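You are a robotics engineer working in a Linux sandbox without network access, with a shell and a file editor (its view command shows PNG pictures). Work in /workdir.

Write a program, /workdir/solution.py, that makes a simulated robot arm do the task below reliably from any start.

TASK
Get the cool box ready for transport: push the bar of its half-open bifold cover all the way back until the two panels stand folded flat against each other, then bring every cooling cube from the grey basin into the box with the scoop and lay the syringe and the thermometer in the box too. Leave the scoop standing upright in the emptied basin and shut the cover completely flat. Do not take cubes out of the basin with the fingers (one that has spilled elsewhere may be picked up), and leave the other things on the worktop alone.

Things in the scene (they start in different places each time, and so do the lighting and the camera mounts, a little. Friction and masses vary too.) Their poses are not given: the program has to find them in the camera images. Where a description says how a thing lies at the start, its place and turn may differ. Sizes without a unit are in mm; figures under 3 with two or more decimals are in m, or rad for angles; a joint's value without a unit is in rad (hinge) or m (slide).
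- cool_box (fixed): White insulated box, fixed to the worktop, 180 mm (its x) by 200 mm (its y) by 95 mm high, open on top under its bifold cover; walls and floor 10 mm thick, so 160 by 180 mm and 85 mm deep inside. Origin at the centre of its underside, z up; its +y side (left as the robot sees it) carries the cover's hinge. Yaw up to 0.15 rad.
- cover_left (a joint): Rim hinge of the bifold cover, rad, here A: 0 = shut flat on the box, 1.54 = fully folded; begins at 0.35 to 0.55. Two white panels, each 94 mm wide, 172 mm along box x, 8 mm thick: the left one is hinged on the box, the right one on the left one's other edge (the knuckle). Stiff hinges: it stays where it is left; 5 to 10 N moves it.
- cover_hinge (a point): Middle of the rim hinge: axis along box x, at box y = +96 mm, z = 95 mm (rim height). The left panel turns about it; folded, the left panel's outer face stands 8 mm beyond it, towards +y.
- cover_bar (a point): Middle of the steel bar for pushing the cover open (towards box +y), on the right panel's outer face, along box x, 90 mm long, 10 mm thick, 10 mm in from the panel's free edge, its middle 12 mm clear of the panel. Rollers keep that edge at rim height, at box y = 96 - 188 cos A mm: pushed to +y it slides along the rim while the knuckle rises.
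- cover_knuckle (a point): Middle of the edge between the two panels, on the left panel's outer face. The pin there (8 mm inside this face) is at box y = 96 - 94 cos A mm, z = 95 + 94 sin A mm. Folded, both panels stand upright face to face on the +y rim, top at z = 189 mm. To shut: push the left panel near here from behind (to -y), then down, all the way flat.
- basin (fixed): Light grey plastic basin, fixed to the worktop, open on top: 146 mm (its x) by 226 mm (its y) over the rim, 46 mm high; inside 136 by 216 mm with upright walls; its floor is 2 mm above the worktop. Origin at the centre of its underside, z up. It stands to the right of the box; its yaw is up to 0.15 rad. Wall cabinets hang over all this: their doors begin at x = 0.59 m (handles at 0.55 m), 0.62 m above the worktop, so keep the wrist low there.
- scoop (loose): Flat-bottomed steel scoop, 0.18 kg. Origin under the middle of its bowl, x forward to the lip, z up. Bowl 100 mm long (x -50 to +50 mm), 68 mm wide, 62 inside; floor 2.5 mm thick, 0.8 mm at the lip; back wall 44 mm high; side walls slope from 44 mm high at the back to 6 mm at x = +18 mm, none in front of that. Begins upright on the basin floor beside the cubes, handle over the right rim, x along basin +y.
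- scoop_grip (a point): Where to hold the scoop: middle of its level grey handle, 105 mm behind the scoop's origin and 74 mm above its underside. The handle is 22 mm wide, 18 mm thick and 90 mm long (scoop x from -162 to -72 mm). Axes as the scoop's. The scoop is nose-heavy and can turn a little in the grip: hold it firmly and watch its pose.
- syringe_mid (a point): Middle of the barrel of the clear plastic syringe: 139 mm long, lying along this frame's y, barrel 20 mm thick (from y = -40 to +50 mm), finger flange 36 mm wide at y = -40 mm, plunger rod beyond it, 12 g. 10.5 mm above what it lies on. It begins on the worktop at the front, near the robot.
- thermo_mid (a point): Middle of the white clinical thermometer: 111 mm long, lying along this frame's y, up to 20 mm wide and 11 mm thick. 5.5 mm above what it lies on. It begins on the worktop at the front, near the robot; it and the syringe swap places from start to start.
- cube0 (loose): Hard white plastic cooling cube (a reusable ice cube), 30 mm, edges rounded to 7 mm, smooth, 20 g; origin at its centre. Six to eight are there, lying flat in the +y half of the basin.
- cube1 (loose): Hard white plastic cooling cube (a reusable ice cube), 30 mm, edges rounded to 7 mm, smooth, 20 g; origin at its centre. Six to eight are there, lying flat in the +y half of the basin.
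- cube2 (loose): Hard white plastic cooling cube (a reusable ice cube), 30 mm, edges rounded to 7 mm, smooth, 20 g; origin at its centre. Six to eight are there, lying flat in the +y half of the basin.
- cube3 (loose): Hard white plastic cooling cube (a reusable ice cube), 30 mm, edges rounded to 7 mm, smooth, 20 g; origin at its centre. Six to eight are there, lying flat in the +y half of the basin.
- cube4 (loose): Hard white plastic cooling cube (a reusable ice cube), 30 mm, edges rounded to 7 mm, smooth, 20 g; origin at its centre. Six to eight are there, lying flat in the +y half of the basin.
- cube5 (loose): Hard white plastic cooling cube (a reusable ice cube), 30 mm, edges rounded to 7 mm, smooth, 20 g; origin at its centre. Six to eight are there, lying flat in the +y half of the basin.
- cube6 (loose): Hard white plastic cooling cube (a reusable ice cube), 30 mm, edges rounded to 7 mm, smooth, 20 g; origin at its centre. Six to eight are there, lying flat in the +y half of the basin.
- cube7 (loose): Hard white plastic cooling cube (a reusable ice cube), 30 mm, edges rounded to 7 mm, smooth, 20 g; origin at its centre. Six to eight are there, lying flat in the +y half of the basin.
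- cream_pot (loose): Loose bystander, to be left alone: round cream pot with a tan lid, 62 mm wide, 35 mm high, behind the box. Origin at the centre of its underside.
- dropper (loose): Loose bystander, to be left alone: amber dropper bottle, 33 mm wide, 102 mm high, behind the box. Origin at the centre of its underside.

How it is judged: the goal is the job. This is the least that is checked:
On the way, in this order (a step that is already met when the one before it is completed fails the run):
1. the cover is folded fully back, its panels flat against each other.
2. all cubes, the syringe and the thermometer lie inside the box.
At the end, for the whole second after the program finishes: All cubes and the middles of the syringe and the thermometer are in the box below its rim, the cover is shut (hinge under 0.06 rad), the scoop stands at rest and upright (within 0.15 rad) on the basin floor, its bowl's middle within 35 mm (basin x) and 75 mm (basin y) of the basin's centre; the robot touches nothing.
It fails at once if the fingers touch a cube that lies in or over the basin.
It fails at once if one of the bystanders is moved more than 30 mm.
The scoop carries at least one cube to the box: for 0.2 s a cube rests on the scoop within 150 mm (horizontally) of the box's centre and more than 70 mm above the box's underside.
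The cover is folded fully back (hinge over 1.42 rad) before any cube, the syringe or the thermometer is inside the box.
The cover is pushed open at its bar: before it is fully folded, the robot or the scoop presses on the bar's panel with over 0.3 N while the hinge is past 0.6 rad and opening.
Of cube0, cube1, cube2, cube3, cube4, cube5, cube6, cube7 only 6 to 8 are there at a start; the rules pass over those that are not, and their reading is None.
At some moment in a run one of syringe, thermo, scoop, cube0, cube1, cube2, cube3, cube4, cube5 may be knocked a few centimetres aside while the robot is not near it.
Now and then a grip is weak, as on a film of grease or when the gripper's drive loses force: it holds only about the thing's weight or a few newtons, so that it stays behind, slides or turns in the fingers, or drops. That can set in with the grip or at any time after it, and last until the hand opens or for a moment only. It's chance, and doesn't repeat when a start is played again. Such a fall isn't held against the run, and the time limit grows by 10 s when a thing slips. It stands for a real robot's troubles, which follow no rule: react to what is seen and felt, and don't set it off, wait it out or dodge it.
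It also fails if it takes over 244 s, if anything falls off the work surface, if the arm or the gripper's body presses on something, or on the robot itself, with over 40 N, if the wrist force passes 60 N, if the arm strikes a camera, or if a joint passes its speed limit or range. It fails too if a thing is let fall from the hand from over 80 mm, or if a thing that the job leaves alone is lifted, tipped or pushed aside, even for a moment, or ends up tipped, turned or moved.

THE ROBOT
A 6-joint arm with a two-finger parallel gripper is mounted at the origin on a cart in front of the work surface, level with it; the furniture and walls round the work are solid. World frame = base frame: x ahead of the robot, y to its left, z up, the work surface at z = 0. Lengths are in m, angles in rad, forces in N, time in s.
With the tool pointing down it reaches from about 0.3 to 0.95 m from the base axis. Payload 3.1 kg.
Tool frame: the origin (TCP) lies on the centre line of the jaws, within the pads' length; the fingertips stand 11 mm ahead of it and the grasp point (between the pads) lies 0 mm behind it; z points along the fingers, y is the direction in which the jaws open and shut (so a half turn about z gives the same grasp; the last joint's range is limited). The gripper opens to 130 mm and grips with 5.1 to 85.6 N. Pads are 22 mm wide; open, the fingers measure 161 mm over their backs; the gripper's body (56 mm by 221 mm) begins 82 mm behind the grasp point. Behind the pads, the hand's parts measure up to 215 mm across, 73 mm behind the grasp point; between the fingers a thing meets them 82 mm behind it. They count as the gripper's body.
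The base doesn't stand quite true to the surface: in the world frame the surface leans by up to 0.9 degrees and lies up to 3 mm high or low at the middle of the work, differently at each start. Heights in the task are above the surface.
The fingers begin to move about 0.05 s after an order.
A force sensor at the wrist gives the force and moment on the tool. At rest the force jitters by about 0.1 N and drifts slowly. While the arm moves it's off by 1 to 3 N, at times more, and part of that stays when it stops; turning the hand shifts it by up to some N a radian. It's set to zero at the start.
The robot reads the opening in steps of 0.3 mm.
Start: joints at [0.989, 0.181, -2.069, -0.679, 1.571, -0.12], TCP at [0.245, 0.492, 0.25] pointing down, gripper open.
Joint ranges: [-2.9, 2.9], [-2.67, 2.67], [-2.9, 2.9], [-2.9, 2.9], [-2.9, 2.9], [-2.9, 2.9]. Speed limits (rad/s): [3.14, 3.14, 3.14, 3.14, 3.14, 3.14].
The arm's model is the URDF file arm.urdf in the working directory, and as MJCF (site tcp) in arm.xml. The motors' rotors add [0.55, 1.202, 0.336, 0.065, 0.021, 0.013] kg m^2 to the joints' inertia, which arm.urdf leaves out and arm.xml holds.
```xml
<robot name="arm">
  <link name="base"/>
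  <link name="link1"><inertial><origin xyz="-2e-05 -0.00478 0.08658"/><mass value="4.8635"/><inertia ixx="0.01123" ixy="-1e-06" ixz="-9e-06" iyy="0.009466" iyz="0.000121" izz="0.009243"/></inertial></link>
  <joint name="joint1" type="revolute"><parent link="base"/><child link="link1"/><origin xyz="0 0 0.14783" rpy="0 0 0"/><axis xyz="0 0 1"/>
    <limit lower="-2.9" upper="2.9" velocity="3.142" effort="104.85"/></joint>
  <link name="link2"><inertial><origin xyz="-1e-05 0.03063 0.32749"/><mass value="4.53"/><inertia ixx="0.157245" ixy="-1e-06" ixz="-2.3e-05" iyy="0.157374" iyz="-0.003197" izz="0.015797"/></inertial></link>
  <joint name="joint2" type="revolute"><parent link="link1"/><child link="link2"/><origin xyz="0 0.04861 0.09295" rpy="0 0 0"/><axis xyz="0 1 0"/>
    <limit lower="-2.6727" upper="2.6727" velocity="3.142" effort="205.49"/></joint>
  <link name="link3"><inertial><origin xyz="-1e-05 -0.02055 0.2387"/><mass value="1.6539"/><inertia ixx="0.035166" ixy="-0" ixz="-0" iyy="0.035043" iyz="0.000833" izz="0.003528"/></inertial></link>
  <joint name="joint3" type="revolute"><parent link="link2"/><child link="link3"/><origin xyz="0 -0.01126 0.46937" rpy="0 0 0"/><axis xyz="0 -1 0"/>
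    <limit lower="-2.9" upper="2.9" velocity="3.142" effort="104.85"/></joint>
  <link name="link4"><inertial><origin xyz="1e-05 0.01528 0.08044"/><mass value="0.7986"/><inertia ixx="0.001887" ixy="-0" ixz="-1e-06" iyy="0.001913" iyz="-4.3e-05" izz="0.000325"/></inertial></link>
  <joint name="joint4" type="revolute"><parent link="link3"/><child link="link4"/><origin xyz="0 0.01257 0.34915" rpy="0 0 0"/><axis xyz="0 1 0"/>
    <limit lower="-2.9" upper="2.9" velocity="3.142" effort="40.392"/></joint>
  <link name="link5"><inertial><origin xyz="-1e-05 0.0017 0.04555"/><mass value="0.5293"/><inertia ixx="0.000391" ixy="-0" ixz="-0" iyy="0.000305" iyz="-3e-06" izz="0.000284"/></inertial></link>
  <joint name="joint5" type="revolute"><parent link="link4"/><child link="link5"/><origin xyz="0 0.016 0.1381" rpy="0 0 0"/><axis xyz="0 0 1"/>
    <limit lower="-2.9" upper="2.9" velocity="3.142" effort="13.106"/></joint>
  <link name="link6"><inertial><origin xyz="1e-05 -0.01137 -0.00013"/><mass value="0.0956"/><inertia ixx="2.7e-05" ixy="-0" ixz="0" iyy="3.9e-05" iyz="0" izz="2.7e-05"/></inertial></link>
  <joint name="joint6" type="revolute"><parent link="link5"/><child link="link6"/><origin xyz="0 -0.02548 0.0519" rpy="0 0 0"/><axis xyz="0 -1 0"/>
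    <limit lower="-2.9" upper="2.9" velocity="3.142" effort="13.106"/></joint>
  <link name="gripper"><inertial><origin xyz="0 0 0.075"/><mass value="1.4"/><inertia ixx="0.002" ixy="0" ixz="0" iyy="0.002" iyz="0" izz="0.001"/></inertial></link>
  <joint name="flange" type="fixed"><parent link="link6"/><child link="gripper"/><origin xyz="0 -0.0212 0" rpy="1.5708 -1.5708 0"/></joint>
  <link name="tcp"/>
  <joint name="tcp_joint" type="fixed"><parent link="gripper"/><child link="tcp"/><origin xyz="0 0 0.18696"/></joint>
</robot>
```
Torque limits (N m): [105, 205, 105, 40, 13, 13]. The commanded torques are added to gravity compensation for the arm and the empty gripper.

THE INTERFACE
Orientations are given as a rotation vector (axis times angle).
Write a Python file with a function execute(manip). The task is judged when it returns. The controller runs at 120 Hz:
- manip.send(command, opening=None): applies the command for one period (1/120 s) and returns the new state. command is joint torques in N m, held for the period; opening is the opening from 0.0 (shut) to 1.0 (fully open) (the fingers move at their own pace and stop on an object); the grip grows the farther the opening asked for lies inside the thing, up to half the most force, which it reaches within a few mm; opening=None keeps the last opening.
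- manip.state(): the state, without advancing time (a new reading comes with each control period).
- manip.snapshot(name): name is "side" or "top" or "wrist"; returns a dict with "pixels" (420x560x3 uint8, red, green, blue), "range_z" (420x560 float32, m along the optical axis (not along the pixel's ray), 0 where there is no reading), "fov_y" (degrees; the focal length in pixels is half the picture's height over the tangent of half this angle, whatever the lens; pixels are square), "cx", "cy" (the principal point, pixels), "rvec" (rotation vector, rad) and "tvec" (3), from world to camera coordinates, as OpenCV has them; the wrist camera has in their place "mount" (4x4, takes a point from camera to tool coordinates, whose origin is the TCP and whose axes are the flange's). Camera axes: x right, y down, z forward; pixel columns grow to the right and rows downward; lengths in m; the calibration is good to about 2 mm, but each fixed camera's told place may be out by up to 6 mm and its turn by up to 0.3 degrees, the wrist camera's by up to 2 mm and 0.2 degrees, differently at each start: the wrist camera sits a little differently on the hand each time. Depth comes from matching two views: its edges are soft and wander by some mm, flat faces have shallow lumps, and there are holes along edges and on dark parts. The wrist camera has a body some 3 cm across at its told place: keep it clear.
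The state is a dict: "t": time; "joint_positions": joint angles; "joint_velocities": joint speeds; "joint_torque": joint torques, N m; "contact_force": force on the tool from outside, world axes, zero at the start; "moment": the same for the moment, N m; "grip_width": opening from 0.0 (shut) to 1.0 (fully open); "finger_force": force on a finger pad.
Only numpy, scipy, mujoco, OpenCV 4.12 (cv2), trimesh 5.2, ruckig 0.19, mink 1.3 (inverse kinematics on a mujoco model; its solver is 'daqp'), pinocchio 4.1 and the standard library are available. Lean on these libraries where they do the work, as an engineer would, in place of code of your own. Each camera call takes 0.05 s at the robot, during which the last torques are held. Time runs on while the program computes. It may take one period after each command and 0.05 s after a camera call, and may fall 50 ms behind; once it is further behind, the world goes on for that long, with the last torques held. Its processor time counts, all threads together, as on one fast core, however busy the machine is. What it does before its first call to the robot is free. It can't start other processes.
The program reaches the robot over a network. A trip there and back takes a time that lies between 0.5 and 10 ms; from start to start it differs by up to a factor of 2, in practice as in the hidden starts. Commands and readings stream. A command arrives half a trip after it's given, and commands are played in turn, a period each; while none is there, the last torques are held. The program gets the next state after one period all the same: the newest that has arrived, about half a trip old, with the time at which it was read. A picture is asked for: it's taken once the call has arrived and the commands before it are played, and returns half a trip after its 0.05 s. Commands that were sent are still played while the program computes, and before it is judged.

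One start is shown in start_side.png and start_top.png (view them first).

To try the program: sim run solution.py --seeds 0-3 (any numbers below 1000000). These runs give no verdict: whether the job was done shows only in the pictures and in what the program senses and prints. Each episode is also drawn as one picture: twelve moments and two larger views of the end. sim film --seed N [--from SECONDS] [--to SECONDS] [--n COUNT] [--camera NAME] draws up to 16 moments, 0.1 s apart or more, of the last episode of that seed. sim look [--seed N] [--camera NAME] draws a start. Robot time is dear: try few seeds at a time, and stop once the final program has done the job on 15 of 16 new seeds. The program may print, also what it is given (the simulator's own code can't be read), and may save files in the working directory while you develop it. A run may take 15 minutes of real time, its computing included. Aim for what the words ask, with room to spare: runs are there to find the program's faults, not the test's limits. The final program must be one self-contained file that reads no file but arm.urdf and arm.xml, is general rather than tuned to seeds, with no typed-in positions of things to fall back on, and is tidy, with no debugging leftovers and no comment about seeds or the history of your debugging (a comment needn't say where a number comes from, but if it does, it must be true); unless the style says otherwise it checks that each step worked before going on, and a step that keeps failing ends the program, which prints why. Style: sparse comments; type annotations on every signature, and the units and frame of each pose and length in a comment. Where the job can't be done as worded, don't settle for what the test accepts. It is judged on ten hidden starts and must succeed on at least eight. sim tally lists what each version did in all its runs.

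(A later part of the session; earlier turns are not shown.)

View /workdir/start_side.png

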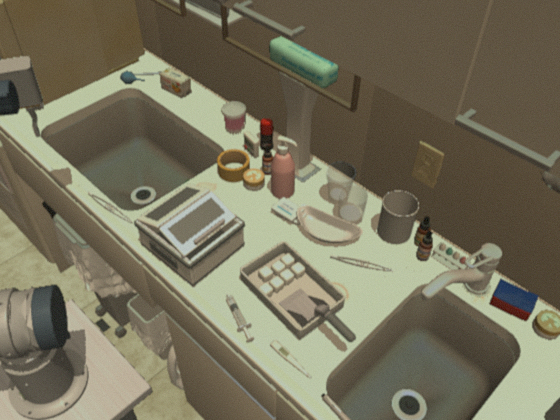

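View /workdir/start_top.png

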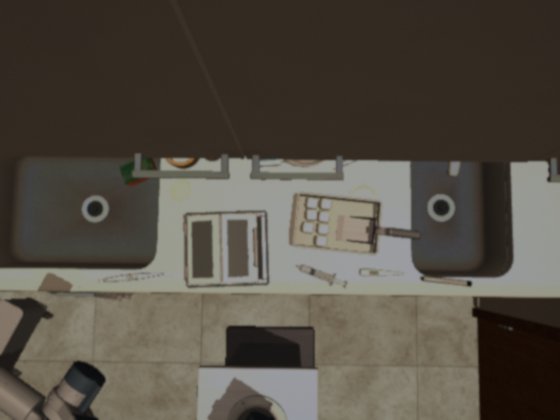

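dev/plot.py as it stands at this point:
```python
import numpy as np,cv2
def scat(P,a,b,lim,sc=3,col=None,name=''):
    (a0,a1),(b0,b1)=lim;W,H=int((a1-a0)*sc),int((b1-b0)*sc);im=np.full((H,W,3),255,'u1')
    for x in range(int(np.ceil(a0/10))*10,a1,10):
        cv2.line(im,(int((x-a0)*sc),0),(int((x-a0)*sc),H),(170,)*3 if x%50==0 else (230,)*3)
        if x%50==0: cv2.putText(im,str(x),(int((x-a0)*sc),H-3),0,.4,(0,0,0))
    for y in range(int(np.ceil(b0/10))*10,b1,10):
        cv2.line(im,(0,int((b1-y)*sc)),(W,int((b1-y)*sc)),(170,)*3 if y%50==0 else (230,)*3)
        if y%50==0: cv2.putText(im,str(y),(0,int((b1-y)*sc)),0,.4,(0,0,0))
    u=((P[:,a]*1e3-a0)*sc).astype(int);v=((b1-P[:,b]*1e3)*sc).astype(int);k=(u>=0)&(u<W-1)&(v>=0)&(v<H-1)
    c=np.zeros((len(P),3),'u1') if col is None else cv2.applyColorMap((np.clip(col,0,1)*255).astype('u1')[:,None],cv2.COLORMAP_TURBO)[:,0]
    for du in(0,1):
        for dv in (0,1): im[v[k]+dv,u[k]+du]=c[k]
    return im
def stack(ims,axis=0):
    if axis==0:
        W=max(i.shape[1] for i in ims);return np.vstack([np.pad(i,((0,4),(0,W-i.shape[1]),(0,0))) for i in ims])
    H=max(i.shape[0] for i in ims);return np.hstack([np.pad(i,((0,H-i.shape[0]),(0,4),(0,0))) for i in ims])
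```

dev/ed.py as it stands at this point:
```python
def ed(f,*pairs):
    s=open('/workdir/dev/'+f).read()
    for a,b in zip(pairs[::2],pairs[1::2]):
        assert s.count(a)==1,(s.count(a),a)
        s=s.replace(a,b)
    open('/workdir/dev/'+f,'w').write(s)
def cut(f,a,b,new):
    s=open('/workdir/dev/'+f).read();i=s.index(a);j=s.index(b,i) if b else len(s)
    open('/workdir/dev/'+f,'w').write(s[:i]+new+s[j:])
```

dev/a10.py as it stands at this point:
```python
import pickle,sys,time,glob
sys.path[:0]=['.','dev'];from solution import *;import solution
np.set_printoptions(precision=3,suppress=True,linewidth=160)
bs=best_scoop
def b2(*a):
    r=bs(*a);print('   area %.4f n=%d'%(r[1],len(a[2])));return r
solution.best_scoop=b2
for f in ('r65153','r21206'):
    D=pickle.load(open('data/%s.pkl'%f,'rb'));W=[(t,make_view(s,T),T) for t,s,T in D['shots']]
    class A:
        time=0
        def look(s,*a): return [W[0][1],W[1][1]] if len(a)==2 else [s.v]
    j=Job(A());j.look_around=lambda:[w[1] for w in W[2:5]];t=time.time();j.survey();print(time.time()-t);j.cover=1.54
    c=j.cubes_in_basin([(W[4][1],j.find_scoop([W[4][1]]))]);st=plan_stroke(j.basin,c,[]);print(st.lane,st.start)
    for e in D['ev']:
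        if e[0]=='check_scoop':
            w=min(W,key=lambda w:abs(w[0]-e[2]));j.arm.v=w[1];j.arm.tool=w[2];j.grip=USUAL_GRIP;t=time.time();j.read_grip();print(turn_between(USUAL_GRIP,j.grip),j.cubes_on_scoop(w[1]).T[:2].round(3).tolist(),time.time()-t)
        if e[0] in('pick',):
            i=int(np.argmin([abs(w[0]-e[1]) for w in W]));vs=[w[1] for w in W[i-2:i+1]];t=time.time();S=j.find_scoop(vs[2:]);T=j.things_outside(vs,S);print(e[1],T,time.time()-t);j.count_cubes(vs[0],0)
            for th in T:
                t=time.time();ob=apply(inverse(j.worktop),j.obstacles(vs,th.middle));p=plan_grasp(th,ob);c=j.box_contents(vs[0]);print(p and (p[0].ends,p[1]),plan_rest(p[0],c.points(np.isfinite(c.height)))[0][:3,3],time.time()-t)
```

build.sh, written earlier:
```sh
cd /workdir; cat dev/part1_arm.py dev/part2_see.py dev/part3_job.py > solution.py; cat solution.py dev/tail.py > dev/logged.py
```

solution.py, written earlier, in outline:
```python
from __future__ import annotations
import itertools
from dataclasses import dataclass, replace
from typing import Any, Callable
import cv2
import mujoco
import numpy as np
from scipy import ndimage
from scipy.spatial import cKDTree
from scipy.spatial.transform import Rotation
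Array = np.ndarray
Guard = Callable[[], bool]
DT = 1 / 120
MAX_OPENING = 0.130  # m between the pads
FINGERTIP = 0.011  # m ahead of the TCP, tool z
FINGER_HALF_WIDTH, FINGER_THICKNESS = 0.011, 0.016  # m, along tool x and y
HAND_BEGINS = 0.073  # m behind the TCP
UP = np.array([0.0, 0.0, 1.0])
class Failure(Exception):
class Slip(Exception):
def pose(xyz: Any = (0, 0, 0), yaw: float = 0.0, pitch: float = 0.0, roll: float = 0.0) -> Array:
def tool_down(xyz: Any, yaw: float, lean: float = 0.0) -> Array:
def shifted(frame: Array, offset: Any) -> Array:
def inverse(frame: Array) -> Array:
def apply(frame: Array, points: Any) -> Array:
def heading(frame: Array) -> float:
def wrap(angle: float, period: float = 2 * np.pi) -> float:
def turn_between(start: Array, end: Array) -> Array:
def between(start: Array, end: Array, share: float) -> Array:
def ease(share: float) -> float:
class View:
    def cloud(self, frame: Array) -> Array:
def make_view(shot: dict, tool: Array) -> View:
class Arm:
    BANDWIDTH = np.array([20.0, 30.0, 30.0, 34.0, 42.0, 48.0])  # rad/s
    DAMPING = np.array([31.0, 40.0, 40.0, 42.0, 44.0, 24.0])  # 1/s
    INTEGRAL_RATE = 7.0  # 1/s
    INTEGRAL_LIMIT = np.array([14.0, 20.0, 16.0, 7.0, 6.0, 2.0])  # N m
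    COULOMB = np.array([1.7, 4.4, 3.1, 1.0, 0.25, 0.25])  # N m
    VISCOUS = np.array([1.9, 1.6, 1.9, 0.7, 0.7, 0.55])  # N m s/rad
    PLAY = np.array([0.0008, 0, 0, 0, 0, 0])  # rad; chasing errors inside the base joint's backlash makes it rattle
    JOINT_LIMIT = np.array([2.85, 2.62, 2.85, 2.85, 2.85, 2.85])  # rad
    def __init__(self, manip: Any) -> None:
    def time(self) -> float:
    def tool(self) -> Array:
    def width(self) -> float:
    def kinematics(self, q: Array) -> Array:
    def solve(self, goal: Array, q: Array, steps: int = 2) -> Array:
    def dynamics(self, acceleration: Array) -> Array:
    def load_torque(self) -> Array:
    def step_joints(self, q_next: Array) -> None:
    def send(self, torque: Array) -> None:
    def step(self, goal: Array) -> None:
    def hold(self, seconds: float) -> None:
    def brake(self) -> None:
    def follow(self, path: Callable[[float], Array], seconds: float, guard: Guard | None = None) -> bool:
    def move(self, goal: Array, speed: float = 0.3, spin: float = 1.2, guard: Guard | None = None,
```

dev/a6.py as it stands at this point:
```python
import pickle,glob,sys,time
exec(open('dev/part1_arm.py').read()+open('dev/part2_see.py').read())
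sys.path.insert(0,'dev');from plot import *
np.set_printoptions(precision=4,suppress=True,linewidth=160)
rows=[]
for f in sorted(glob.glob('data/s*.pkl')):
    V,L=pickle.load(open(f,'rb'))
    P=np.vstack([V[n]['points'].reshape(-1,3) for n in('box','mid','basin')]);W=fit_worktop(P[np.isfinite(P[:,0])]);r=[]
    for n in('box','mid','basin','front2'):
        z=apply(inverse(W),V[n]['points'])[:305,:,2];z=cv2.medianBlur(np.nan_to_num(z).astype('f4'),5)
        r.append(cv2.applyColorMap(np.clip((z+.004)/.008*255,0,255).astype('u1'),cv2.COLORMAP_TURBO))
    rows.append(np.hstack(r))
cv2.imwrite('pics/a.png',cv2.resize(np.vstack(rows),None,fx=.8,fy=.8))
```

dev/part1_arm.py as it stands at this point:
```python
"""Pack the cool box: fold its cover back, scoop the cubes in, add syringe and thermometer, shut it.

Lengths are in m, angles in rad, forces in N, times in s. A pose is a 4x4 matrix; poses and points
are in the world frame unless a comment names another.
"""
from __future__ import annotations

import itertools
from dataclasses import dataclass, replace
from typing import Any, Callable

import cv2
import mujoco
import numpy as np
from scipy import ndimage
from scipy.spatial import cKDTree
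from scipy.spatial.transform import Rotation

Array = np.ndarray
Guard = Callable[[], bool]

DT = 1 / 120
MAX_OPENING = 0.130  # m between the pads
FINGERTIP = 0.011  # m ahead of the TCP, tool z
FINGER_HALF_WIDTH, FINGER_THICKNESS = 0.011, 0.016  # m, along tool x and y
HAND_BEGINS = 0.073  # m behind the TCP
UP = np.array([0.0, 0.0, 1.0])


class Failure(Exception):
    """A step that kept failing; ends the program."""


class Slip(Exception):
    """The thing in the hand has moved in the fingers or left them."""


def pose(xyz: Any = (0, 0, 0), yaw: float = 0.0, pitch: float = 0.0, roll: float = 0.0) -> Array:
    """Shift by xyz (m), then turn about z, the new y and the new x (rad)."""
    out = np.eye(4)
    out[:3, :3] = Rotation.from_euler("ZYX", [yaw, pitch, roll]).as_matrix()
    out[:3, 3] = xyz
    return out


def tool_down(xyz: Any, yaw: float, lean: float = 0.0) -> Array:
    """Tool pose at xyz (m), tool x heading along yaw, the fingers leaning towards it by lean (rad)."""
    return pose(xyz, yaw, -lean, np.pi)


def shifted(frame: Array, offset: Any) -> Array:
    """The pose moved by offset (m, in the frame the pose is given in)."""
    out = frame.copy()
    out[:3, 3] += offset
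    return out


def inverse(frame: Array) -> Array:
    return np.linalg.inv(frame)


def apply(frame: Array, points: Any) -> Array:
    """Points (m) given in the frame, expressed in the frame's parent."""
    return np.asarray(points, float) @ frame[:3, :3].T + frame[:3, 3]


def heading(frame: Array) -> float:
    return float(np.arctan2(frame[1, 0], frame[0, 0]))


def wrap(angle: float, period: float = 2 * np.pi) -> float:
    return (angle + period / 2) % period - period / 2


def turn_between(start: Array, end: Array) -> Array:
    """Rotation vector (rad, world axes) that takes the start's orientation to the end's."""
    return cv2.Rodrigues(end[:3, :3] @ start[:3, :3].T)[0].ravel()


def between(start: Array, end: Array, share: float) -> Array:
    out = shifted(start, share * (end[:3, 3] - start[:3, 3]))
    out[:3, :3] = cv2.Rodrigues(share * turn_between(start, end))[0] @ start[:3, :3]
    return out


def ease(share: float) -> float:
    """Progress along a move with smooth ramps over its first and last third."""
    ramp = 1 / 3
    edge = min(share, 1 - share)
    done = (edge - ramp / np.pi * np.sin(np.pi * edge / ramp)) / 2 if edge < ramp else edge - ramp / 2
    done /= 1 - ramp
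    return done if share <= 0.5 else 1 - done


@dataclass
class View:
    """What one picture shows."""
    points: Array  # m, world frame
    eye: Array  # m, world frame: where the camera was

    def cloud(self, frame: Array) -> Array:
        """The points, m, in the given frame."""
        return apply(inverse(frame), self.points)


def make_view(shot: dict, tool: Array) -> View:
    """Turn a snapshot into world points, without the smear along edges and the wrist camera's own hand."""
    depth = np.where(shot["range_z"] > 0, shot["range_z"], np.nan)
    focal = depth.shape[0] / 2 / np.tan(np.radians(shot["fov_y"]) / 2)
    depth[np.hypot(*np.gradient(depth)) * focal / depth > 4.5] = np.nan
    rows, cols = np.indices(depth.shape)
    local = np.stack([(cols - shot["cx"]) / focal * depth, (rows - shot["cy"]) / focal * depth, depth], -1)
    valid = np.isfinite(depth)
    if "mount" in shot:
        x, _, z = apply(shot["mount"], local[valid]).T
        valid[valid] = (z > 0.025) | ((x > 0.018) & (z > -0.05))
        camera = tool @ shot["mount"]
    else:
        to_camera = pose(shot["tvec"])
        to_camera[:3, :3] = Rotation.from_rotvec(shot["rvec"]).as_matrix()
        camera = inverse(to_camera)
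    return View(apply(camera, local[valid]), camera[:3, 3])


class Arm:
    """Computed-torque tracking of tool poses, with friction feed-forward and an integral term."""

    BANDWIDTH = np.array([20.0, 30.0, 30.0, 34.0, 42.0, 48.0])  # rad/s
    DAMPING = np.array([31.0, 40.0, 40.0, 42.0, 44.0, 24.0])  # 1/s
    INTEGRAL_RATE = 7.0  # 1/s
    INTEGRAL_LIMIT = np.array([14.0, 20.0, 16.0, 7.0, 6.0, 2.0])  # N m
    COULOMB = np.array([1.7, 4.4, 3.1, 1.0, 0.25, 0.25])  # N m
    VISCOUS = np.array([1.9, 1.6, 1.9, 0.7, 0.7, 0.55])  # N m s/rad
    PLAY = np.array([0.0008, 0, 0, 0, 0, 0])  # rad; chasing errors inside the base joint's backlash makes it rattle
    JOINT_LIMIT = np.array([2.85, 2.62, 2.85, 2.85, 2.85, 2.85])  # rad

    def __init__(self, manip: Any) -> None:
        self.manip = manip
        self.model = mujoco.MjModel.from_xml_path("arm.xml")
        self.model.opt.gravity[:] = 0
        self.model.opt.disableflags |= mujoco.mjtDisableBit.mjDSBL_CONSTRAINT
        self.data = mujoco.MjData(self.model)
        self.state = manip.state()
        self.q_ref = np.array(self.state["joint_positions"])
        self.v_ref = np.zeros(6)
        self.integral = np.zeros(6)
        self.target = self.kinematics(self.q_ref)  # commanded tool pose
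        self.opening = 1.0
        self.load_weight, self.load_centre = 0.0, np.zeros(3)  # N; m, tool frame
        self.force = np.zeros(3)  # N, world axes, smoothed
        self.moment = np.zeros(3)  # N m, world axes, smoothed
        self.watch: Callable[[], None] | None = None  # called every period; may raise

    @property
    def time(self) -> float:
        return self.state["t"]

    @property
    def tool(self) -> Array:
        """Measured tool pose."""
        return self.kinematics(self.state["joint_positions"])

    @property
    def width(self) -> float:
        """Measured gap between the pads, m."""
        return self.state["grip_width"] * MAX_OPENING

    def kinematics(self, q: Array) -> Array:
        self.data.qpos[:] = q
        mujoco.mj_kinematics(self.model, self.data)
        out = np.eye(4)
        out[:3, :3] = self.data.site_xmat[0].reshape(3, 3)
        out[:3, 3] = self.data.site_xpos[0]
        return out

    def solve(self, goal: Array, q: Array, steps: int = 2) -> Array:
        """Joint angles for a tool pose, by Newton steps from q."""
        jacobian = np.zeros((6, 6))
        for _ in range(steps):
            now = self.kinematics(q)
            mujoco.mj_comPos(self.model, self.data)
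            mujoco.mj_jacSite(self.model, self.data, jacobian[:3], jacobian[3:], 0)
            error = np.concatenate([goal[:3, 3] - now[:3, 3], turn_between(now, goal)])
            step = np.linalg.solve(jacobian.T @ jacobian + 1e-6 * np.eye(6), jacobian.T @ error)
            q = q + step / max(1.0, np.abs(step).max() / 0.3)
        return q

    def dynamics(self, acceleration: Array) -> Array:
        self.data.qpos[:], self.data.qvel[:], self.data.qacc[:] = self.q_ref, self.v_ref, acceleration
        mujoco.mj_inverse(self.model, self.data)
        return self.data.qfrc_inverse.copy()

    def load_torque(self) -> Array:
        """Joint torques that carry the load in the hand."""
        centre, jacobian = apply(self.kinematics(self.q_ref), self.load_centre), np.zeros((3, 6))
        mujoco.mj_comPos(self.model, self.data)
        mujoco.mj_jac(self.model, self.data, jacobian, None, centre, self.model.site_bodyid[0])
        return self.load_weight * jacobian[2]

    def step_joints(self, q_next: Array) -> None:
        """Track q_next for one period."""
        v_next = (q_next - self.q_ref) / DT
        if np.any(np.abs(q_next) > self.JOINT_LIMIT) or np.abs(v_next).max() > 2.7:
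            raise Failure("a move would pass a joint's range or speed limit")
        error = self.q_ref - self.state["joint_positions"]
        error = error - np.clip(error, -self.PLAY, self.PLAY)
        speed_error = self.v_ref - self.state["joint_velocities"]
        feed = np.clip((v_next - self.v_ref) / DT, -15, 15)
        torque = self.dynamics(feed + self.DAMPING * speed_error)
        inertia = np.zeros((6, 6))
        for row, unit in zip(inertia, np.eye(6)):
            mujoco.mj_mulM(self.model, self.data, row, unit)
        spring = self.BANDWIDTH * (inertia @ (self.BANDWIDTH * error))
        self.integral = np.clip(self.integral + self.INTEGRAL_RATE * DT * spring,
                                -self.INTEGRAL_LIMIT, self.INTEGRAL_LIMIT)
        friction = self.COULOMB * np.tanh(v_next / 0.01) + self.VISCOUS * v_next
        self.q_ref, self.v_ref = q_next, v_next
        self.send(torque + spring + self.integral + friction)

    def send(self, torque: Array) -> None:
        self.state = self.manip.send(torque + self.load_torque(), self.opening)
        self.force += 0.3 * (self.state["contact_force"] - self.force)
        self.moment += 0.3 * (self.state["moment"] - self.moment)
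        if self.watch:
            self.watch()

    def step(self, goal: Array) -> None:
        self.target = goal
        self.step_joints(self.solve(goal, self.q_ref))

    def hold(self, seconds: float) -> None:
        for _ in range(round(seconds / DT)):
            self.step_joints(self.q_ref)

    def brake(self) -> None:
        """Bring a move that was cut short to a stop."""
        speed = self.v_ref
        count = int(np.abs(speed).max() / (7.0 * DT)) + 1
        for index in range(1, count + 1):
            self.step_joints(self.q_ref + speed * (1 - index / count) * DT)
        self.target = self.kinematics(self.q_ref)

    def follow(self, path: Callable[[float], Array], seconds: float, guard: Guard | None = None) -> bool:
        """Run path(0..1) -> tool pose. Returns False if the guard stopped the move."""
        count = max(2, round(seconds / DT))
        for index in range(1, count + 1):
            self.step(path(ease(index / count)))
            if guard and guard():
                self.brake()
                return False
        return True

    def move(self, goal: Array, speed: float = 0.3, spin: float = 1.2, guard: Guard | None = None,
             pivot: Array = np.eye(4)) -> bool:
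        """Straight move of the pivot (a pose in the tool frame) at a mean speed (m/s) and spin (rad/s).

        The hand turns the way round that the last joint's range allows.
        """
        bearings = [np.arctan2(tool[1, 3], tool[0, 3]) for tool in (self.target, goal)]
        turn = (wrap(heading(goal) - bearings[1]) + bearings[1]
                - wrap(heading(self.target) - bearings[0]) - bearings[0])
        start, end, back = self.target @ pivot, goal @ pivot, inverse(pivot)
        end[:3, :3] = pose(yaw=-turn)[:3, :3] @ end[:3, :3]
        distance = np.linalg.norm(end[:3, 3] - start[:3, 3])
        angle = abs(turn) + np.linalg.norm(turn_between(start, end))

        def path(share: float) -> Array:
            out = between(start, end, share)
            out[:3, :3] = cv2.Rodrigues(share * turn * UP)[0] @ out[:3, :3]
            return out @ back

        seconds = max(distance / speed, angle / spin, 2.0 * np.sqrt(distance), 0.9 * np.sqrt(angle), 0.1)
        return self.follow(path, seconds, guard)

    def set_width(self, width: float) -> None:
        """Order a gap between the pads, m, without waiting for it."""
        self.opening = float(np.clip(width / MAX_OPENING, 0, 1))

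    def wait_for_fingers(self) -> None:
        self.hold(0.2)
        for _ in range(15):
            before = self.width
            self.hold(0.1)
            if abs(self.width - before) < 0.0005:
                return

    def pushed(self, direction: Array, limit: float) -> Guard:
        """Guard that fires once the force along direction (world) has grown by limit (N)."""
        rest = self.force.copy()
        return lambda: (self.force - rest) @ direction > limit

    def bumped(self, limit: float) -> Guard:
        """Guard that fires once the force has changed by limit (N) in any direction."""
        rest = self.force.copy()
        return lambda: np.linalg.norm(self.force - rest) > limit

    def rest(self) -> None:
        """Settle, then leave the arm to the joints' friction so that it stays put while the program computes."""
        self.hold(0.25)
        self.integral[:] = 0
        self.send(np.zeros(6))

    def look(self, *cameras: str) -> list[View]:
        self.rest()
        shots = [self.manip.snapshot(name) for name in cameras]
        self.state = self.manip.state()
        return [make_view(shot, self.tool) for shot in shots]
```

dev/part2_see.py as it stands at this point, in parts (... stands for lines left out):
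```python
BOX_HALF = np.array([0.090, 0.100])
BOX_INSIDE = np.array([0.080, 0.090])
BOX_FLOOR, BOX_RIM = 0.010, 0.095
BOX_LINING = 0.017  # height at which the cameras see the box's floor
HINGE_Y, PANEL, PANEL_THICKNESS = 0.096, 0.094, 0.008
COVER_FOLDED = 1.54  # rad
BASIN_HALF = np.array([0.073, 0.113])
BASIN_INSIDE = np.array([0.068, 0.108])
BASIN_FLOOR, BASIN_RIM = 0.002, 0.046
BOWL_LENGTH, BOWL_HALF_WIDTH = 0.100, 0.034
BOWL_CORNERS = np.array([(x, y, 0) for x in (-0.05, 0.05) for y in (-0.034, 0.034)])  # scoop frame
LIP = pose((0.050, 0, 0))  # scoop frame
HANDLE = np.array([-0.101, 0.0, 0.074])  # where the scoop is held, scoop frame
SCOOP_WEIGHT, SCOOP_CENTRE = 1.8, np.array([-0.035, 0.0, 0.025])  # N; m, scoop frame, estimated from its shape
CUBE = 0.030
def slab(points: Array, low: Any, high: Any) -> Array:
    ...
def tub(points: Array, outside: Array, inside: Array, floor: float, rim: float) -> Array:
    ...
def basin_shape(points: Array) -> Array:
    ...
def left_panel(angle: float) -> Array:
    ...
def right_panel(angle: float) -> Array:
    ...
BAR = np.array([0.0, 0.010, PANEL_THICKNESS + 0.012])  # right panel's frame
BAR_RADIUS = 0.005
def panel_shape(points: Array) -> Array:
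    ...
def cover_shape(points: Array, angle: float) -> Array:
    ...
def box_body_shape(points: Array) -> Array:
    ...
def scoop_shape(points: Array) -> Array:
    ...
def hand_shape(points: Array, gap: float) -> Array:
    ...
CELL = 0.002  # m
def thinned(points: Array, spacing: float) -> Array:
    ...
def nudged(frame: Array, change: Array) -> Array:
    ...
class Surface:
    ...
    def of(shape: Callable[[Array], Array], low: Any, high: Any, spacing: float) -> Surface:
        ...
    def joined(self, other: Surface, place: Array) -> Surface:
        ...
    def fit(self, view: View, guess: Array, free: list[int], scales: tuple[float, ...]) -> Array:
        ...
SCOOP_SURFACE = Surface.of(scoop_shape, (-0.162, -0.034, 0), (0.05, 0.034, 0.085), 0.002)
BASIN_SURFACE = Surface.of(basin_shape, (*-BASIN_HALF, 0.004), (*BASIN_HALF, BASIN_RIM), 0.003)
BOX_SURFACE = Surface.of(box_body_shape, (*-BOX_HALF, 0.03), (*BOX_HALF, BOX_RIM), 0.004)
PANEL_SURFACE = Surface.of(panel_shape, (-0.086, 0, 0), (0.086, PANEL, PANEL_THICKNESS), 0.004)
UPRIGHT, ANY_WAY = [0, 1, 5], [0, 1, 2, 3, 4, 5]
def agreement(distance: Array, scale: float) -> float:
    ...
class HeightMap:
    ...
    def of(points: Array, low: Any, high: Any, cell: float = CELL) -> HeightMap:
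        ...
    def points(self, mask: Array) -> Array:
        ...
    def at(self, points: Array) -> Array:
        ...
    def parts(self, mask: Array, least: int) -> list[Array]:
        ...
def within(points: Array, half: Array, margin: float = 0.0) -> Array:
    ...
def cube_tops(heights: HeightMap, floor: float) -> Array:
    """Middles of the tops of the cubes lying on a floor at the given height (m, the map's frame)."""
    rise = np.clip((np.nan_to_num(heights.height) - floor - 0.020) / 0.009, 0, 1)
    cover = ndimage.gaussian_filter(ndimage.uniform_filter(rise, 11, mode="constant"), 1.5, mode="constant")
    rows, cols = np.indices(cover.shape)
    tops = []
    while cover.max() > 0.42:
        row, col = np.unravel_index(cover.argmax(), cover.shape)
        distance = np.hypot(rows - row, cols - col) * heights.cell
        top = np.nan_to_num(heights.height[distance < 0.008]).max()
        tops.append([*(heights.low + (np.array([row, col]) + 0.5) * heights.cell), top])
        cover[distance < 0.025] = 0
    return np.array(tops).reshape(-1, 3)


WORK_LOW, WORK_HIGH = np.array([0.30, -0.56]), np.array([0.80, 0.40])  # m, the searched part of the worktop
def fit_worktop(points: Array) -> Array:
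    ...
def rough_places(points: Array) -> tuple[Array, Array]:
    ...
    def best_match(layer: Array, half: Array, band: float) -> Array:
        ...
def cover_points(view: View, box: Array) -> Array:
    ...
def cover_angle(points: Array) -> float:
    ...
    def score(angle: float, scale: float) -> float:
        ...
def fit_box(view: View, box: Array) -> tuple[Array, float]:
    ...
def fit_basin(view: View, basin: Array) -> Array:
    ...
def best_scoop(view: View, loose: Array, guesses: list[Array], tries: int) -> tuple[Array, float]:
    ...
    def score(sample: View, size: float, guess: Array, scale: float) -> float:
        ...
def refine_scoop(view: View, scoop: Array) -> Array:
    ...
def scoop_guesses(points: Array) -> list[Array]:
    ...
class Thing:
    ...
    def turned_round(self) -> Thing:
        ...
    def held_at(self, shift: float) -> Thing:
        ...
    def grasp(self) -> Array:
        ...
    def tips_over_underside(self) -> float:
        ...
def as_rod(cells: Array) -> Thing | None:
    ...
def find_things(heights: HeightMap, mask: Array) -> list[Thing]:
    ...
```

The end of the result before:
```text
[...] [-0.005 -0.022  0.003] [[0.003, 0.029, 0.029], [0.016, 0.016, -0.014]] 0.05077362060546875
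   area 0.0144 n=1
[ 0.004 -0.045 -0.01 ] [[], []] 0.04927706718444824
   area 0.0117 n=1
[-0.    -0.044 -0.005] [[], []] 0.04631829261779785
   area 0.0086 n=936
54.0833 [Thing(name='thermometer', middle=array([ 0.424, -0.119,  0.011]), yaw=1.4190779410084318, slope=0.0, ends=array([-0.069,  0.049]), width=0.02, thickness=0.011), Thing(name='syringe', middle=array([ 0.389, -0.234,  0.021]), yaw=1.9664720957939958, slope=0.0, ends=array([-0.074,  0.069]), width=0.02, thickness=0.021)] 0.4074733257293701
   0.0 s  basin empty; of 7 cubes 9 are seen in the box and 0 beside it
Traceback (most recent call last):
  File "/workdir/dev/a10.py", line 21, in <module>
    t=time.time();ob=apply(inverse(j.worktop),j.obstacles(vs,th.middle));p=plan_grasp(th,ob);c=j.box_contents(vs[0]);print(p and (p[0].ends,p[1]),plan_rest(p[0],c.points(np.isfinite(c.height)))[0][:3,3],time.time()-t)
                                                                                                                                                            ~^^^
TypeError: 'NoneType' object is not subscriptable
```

```bash
cd /workdir; cat > dev/a11.py <<'E'
import pickle,sys
sys.path[:0]=['.','dev'];from solution import *;from plot import *
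np.set_printoptions(precision=3,suppress=True,linewidth=160)
D=pickle.load(open('data/r65153.pkl','rb'));j=Job(None);j.__dict__.update(D['job']);j.cover=1.54;j.keep_off=None
W=[(t,make_view(s,T),T) for t,s,T in D['shots']]
i=int(np.argmin([abs(w[0]-54.1) for w in W]));vs=[w[1] for w in W[i-2:i+1]]
P=np.vstack([v.points for v in vs]);P=P[(P[:,0]>.33)&(P[:,0]<.68)&(P[:,2]>.007)]
c=j.box_contents(vs[0]);print(cube_tops(c,.01));Q=c.points(np.isfinite(c.height))
cv2.imwrite('pics/a.png',stack([scat(P,1,2,((-450,300),(0,300)),2,col=(P[:,0]-.33)/.35),scat(Q,0,1,((-90,90),(-100,100)),3,col=Q[:,2]/.09)]))
E
python dev/a11.py
```

View /workdir/pics/a.png

```text
[[ 0.011  0.037  0.042]
 [ 0.063 -0.001  0.042]
 [-0.019  0.033  0.042]
 [-0.009 -0.033  0.042]
 [-0.063  0.071  0.046]
 [ 0.059  0.071  0.069]
 [ 0.015  0.069  0.072]]
```

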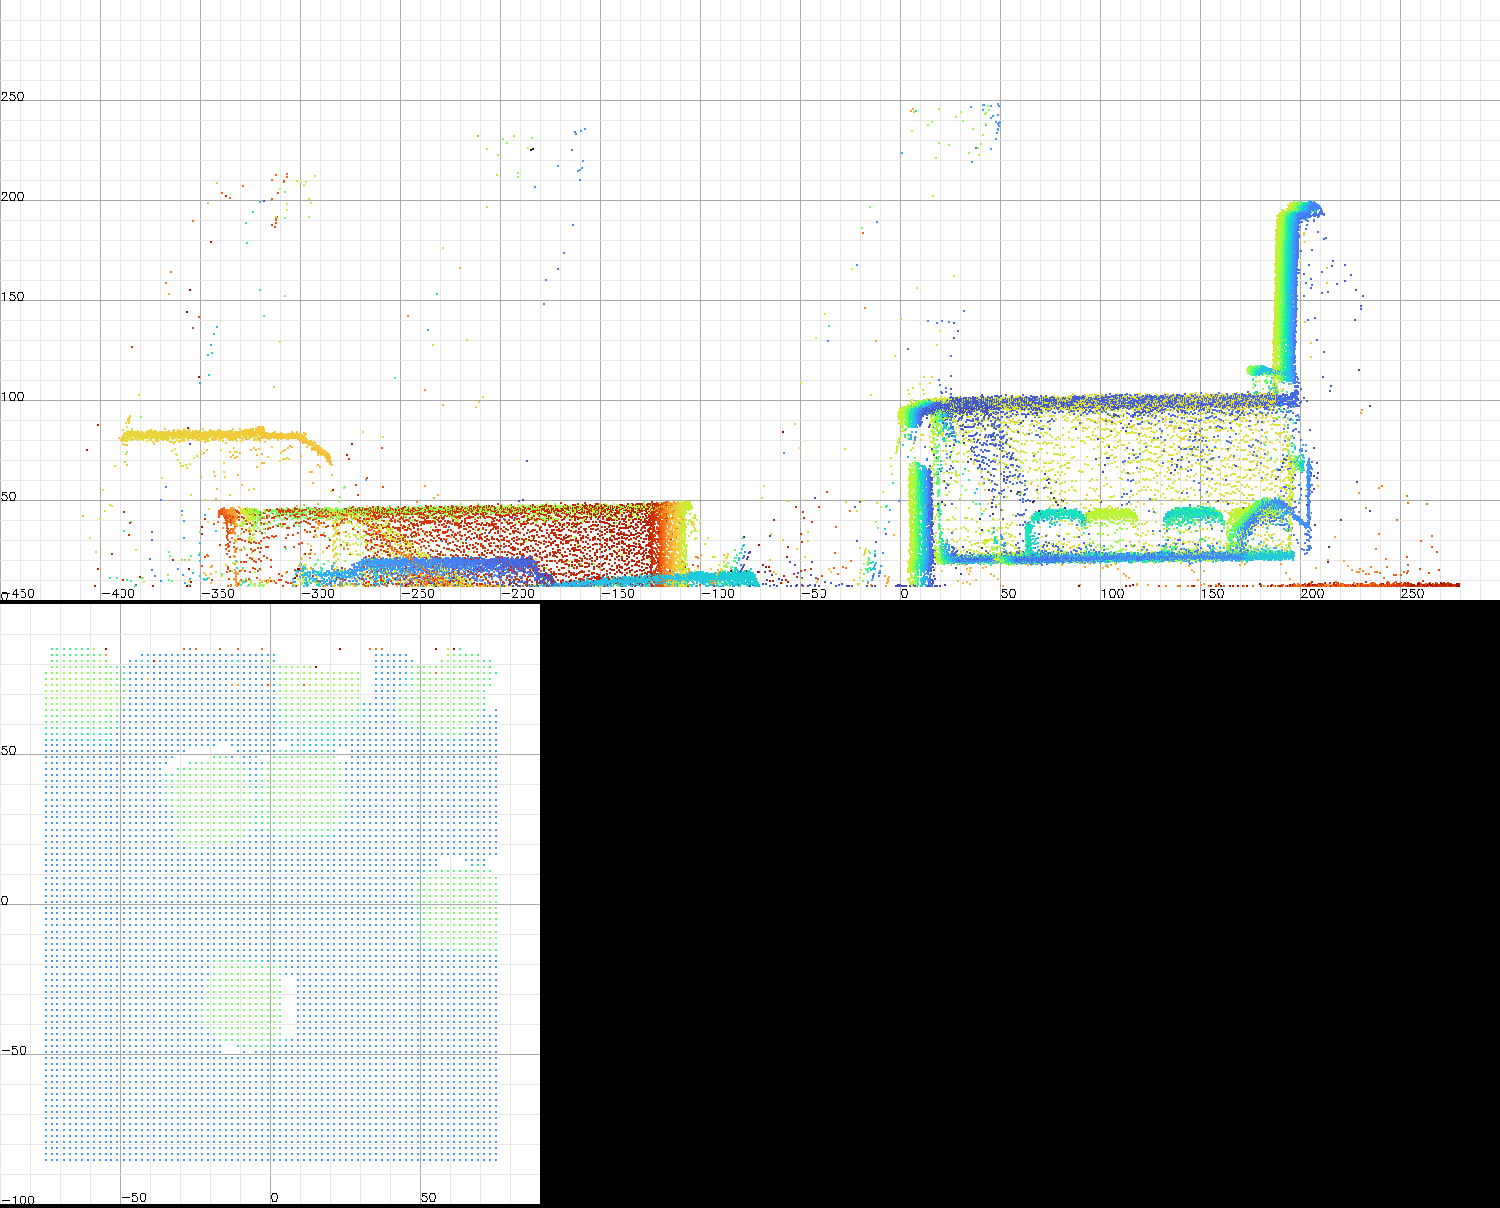

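```bash
cd /workdir/dev; python - <<'E'
from ed import *
cut('part1_arm.py','    depth = np.where(shot["range_z"]','    if "mount" in shot:','''    raw = shot["range_z"].astype(np.float32)
    depth = np.where(raw > 0, raw, cv2.medianBlur(raw, 3))
    focal = depth.shape[0] / 2 / np.tan(np.radians(shot["fov_y"]) / 2)
    jump = cv2.morphologyEx(depth, cv2.MORPH_GRADIENT, cv2.getStructuringElement(cv2.MORPH_CROSS, (3, 3)))
    _, labels, stats, _ = cv2.connectedComponentsWithStats((jump * focal < 9 * depth).astype(np.uint8), connectivity=4)
    valid = (labels > 0) & (stats[labels, cv2.CC_STAT_AREA] > 25)
    rows, cols = np.indices(depth.shape)
    local = np.stack([(cols - shot["cx"]) / focal * depth, (rows - shot["cy"]) / focal * depth, depth], -1)
''')
ed('part2_see.py','top = np.nan_to_num(heights.height[distance < 0.008]).max()','top = np.percentile(np.nan_to_num(heights.height[distance < 0.008]), 75)')
E
cd ..; sh dev/build.sh; python dev/a11.py; python dev/a10.py | grep -v "area 0.01"
```

View /workdir/pics/a.png

```text
[[ 0.011  0.037  0.041]
 [-0.019  0.033  0.041]
 [ 0.063 -0.001  0.041]
 [-0.009 -0.033  0.041]
 [-0.063  0.071  0.045]
 [ 0.059  0.069  0.041]
 [ 0.015  0.069  0.044]]
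   area 0.0072 n=792
   0.0 s  7 cubes in the basin, cover at 0.35 rad
0.524529218673706
   area 0.0072 n=1296
0.032 0.004000000000000073
[-0.    -0.011 -0.003] [[], []] 0.034606218338012695
[-0.003 -0.01   0.004] [[], []] 0.03112936019897461
[-0.003 -0.01  -0.001] [[], []] 0.029164552688598633
   area 0.0063 n=1
[ 0.003  0.002 -0.001] [[0.001, -0.001, 0.027, 0.027], [0.014, -0.014, -0.016, 0.016]] 0.041007280349731445
[ 0.001 -0.028 -0.005] [[], []] 0.038788795471191406
[ 0.002 -0.033 -0.01 ] [[], []] 0.03447747230529785
[-0.001 -0.029 -0.002] [[], []] 0.037168264389038086
   area 0.0080 n=1
[-0.005 -0.023  0.005] [[0.003, 0.029, 0.029], [0.016, 0.016, -0.014]] 0.03850841522216797
[ 0.004 -0.046 -0.007] [[], []] 0.03605294227600098
[ 0.001 -0.045 -0.008] [[], []] 0.03453397750854492
   area 0.0074 n=864
54.0833 [Thing(name='thermometer', middle=array([ 0.424, -0.12 ,  0.011]), yaw=1.419355942729851, slope=0.0, ends=array([-0.068,  0.049]), width=0.02, thickness=0.011), Thing(name='syringe', middle=array([ 0.389, -0.234,  0.02 ]), yaw=1.9707488804361237, slope=0.0, ends=array([-0.074,  0.069]), width=0.02, thickness=0.021)] 0.3773305416107178
   0.0 s  basin empty; of 7 cubes 7 are seen in the box and 0 beside it
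(array([-0.049,  0.068]), 0.046) [ 0.037 -0.     0.038] 0.07153153419494629
(array([-0.069,  0.074]), 0.046) [ 0.03  -0.012  0.042] 0.04547739028930664
   area 0.0070 n=864
69.7167 [Thing(name='syringe', middle=array([ 0.389, -0.234,  0.02 ]), yaw=1.9672753635325064, slope=0.0, ends=array([-0.074,  0.067]), width=0.02, thickness=0.021)] 0.36635637283325195
   0.0 s  basin empty; of 7 cubes 7 are seen in the box and 0 beside it
(array([-0.067,  0.074]), 0.046) [ 0.03  -0.012  0.041] 0.0630652904510498
   area 0.0068 n=432
85.175 [] 0.2513566017150879
   0.0 s  basin empty; of 7 cubes 9 are seen in the box and 0 beside it
   area 0.0067 n=864
   0.0 s  6 cubes in the basin, cover at 0.38 rad
0.58258056640625
   area 0.0067 n=1368
-0.032 6.938893903907228e-17
[ 0.001 -0.003 -0.   ] [[], []] 0.030832767486572266
[-0.002 -0.005 -0.005] [[], []] 0.03354525566101074
[ 0.    -0.011 -0.001] [[], []] 0.0317683219909668
   area 0.0080 n=1
[ 0.019 -0.007  0.015] [[-0.001, 0.023, -0.029], [-0.014, 0.022, -0.014]] 0.03870248794555664
[ 0.003 -0.03  -0.006] [[], []] 0.037854909896850586
[-0.001 -0.03   0.   ] [[], []] 0.0382235050201416
[ 0.007 -0.031 -0.008] [[], []] 0.04304385185241699
   area 0.0096 n=1
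[ 0.003 -0.03  -0.002] [[0.021, -0.031], [0.016, 0.016]] 0.04551124572753906
[ 0.005 -0.045 -0.001] [[], []] 0.03457784652709961
[ 0.002 -0.043 -0.008] [[], []] 0.030389785766601562
[ 0.004 -0.046 -0.003] [[], []] 0.03272533416748047
[ 0.001 -0.043 -0.001] [[-0.029], [-0.014]] 0.05068516731262207
[ 0.003 -0.052 -0.005] [[], []] 0.03924870491027832
[ 0.002 -0.055 -0.005] [[], []] 0.033818960189819336
   area 0.0079 n=936
76.7667 [Thing(name='thermometer', middle=array([ 0.428, -0.068,  0.011]), yaw=1.7236786529981543, slope=0.0, ends=array([-0.068,  0.049]), width=0.02, thickness=0.011), Thing(name='syringe', middle=array([ 0.435, -0.231,  0.02 ]), yaw=1.6139983680218242, slope=0.0, ends=array([-0.07 ,  0.069]), width=0.02, thickness=0.021)] 0.36121129989624023
   0.0 s  basin empty; of 6 cubes 6 are seen in the box and 0 beside it
(array([-0.049,  0.068]), 0.046) [-0.022  0.006  0.02 ] 0.0724802017211914
(array([-0.069,  0.07 ]), 0.046) [-0.007 -0.012  0.02 ] 0.051260948181152344
   area 0.0076 n=792
92.4417 [Thing(name='syringe', middle=array([ 0.435, -0.23 ,  0.021]), yaw=1.6074316470218835, slope=0.0, ends=array([-0.073,  0.07 ]), width=0.02, thickness=0.021)] 0.3072950839996338
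   0.0 s  basin empty; of 6 cubes 6 are seen in the box and 0 beside it
(array([-0.07 ,  0.073]), 0.046) [-0.007 -0.012  0.024] 0.05195498466491699
```

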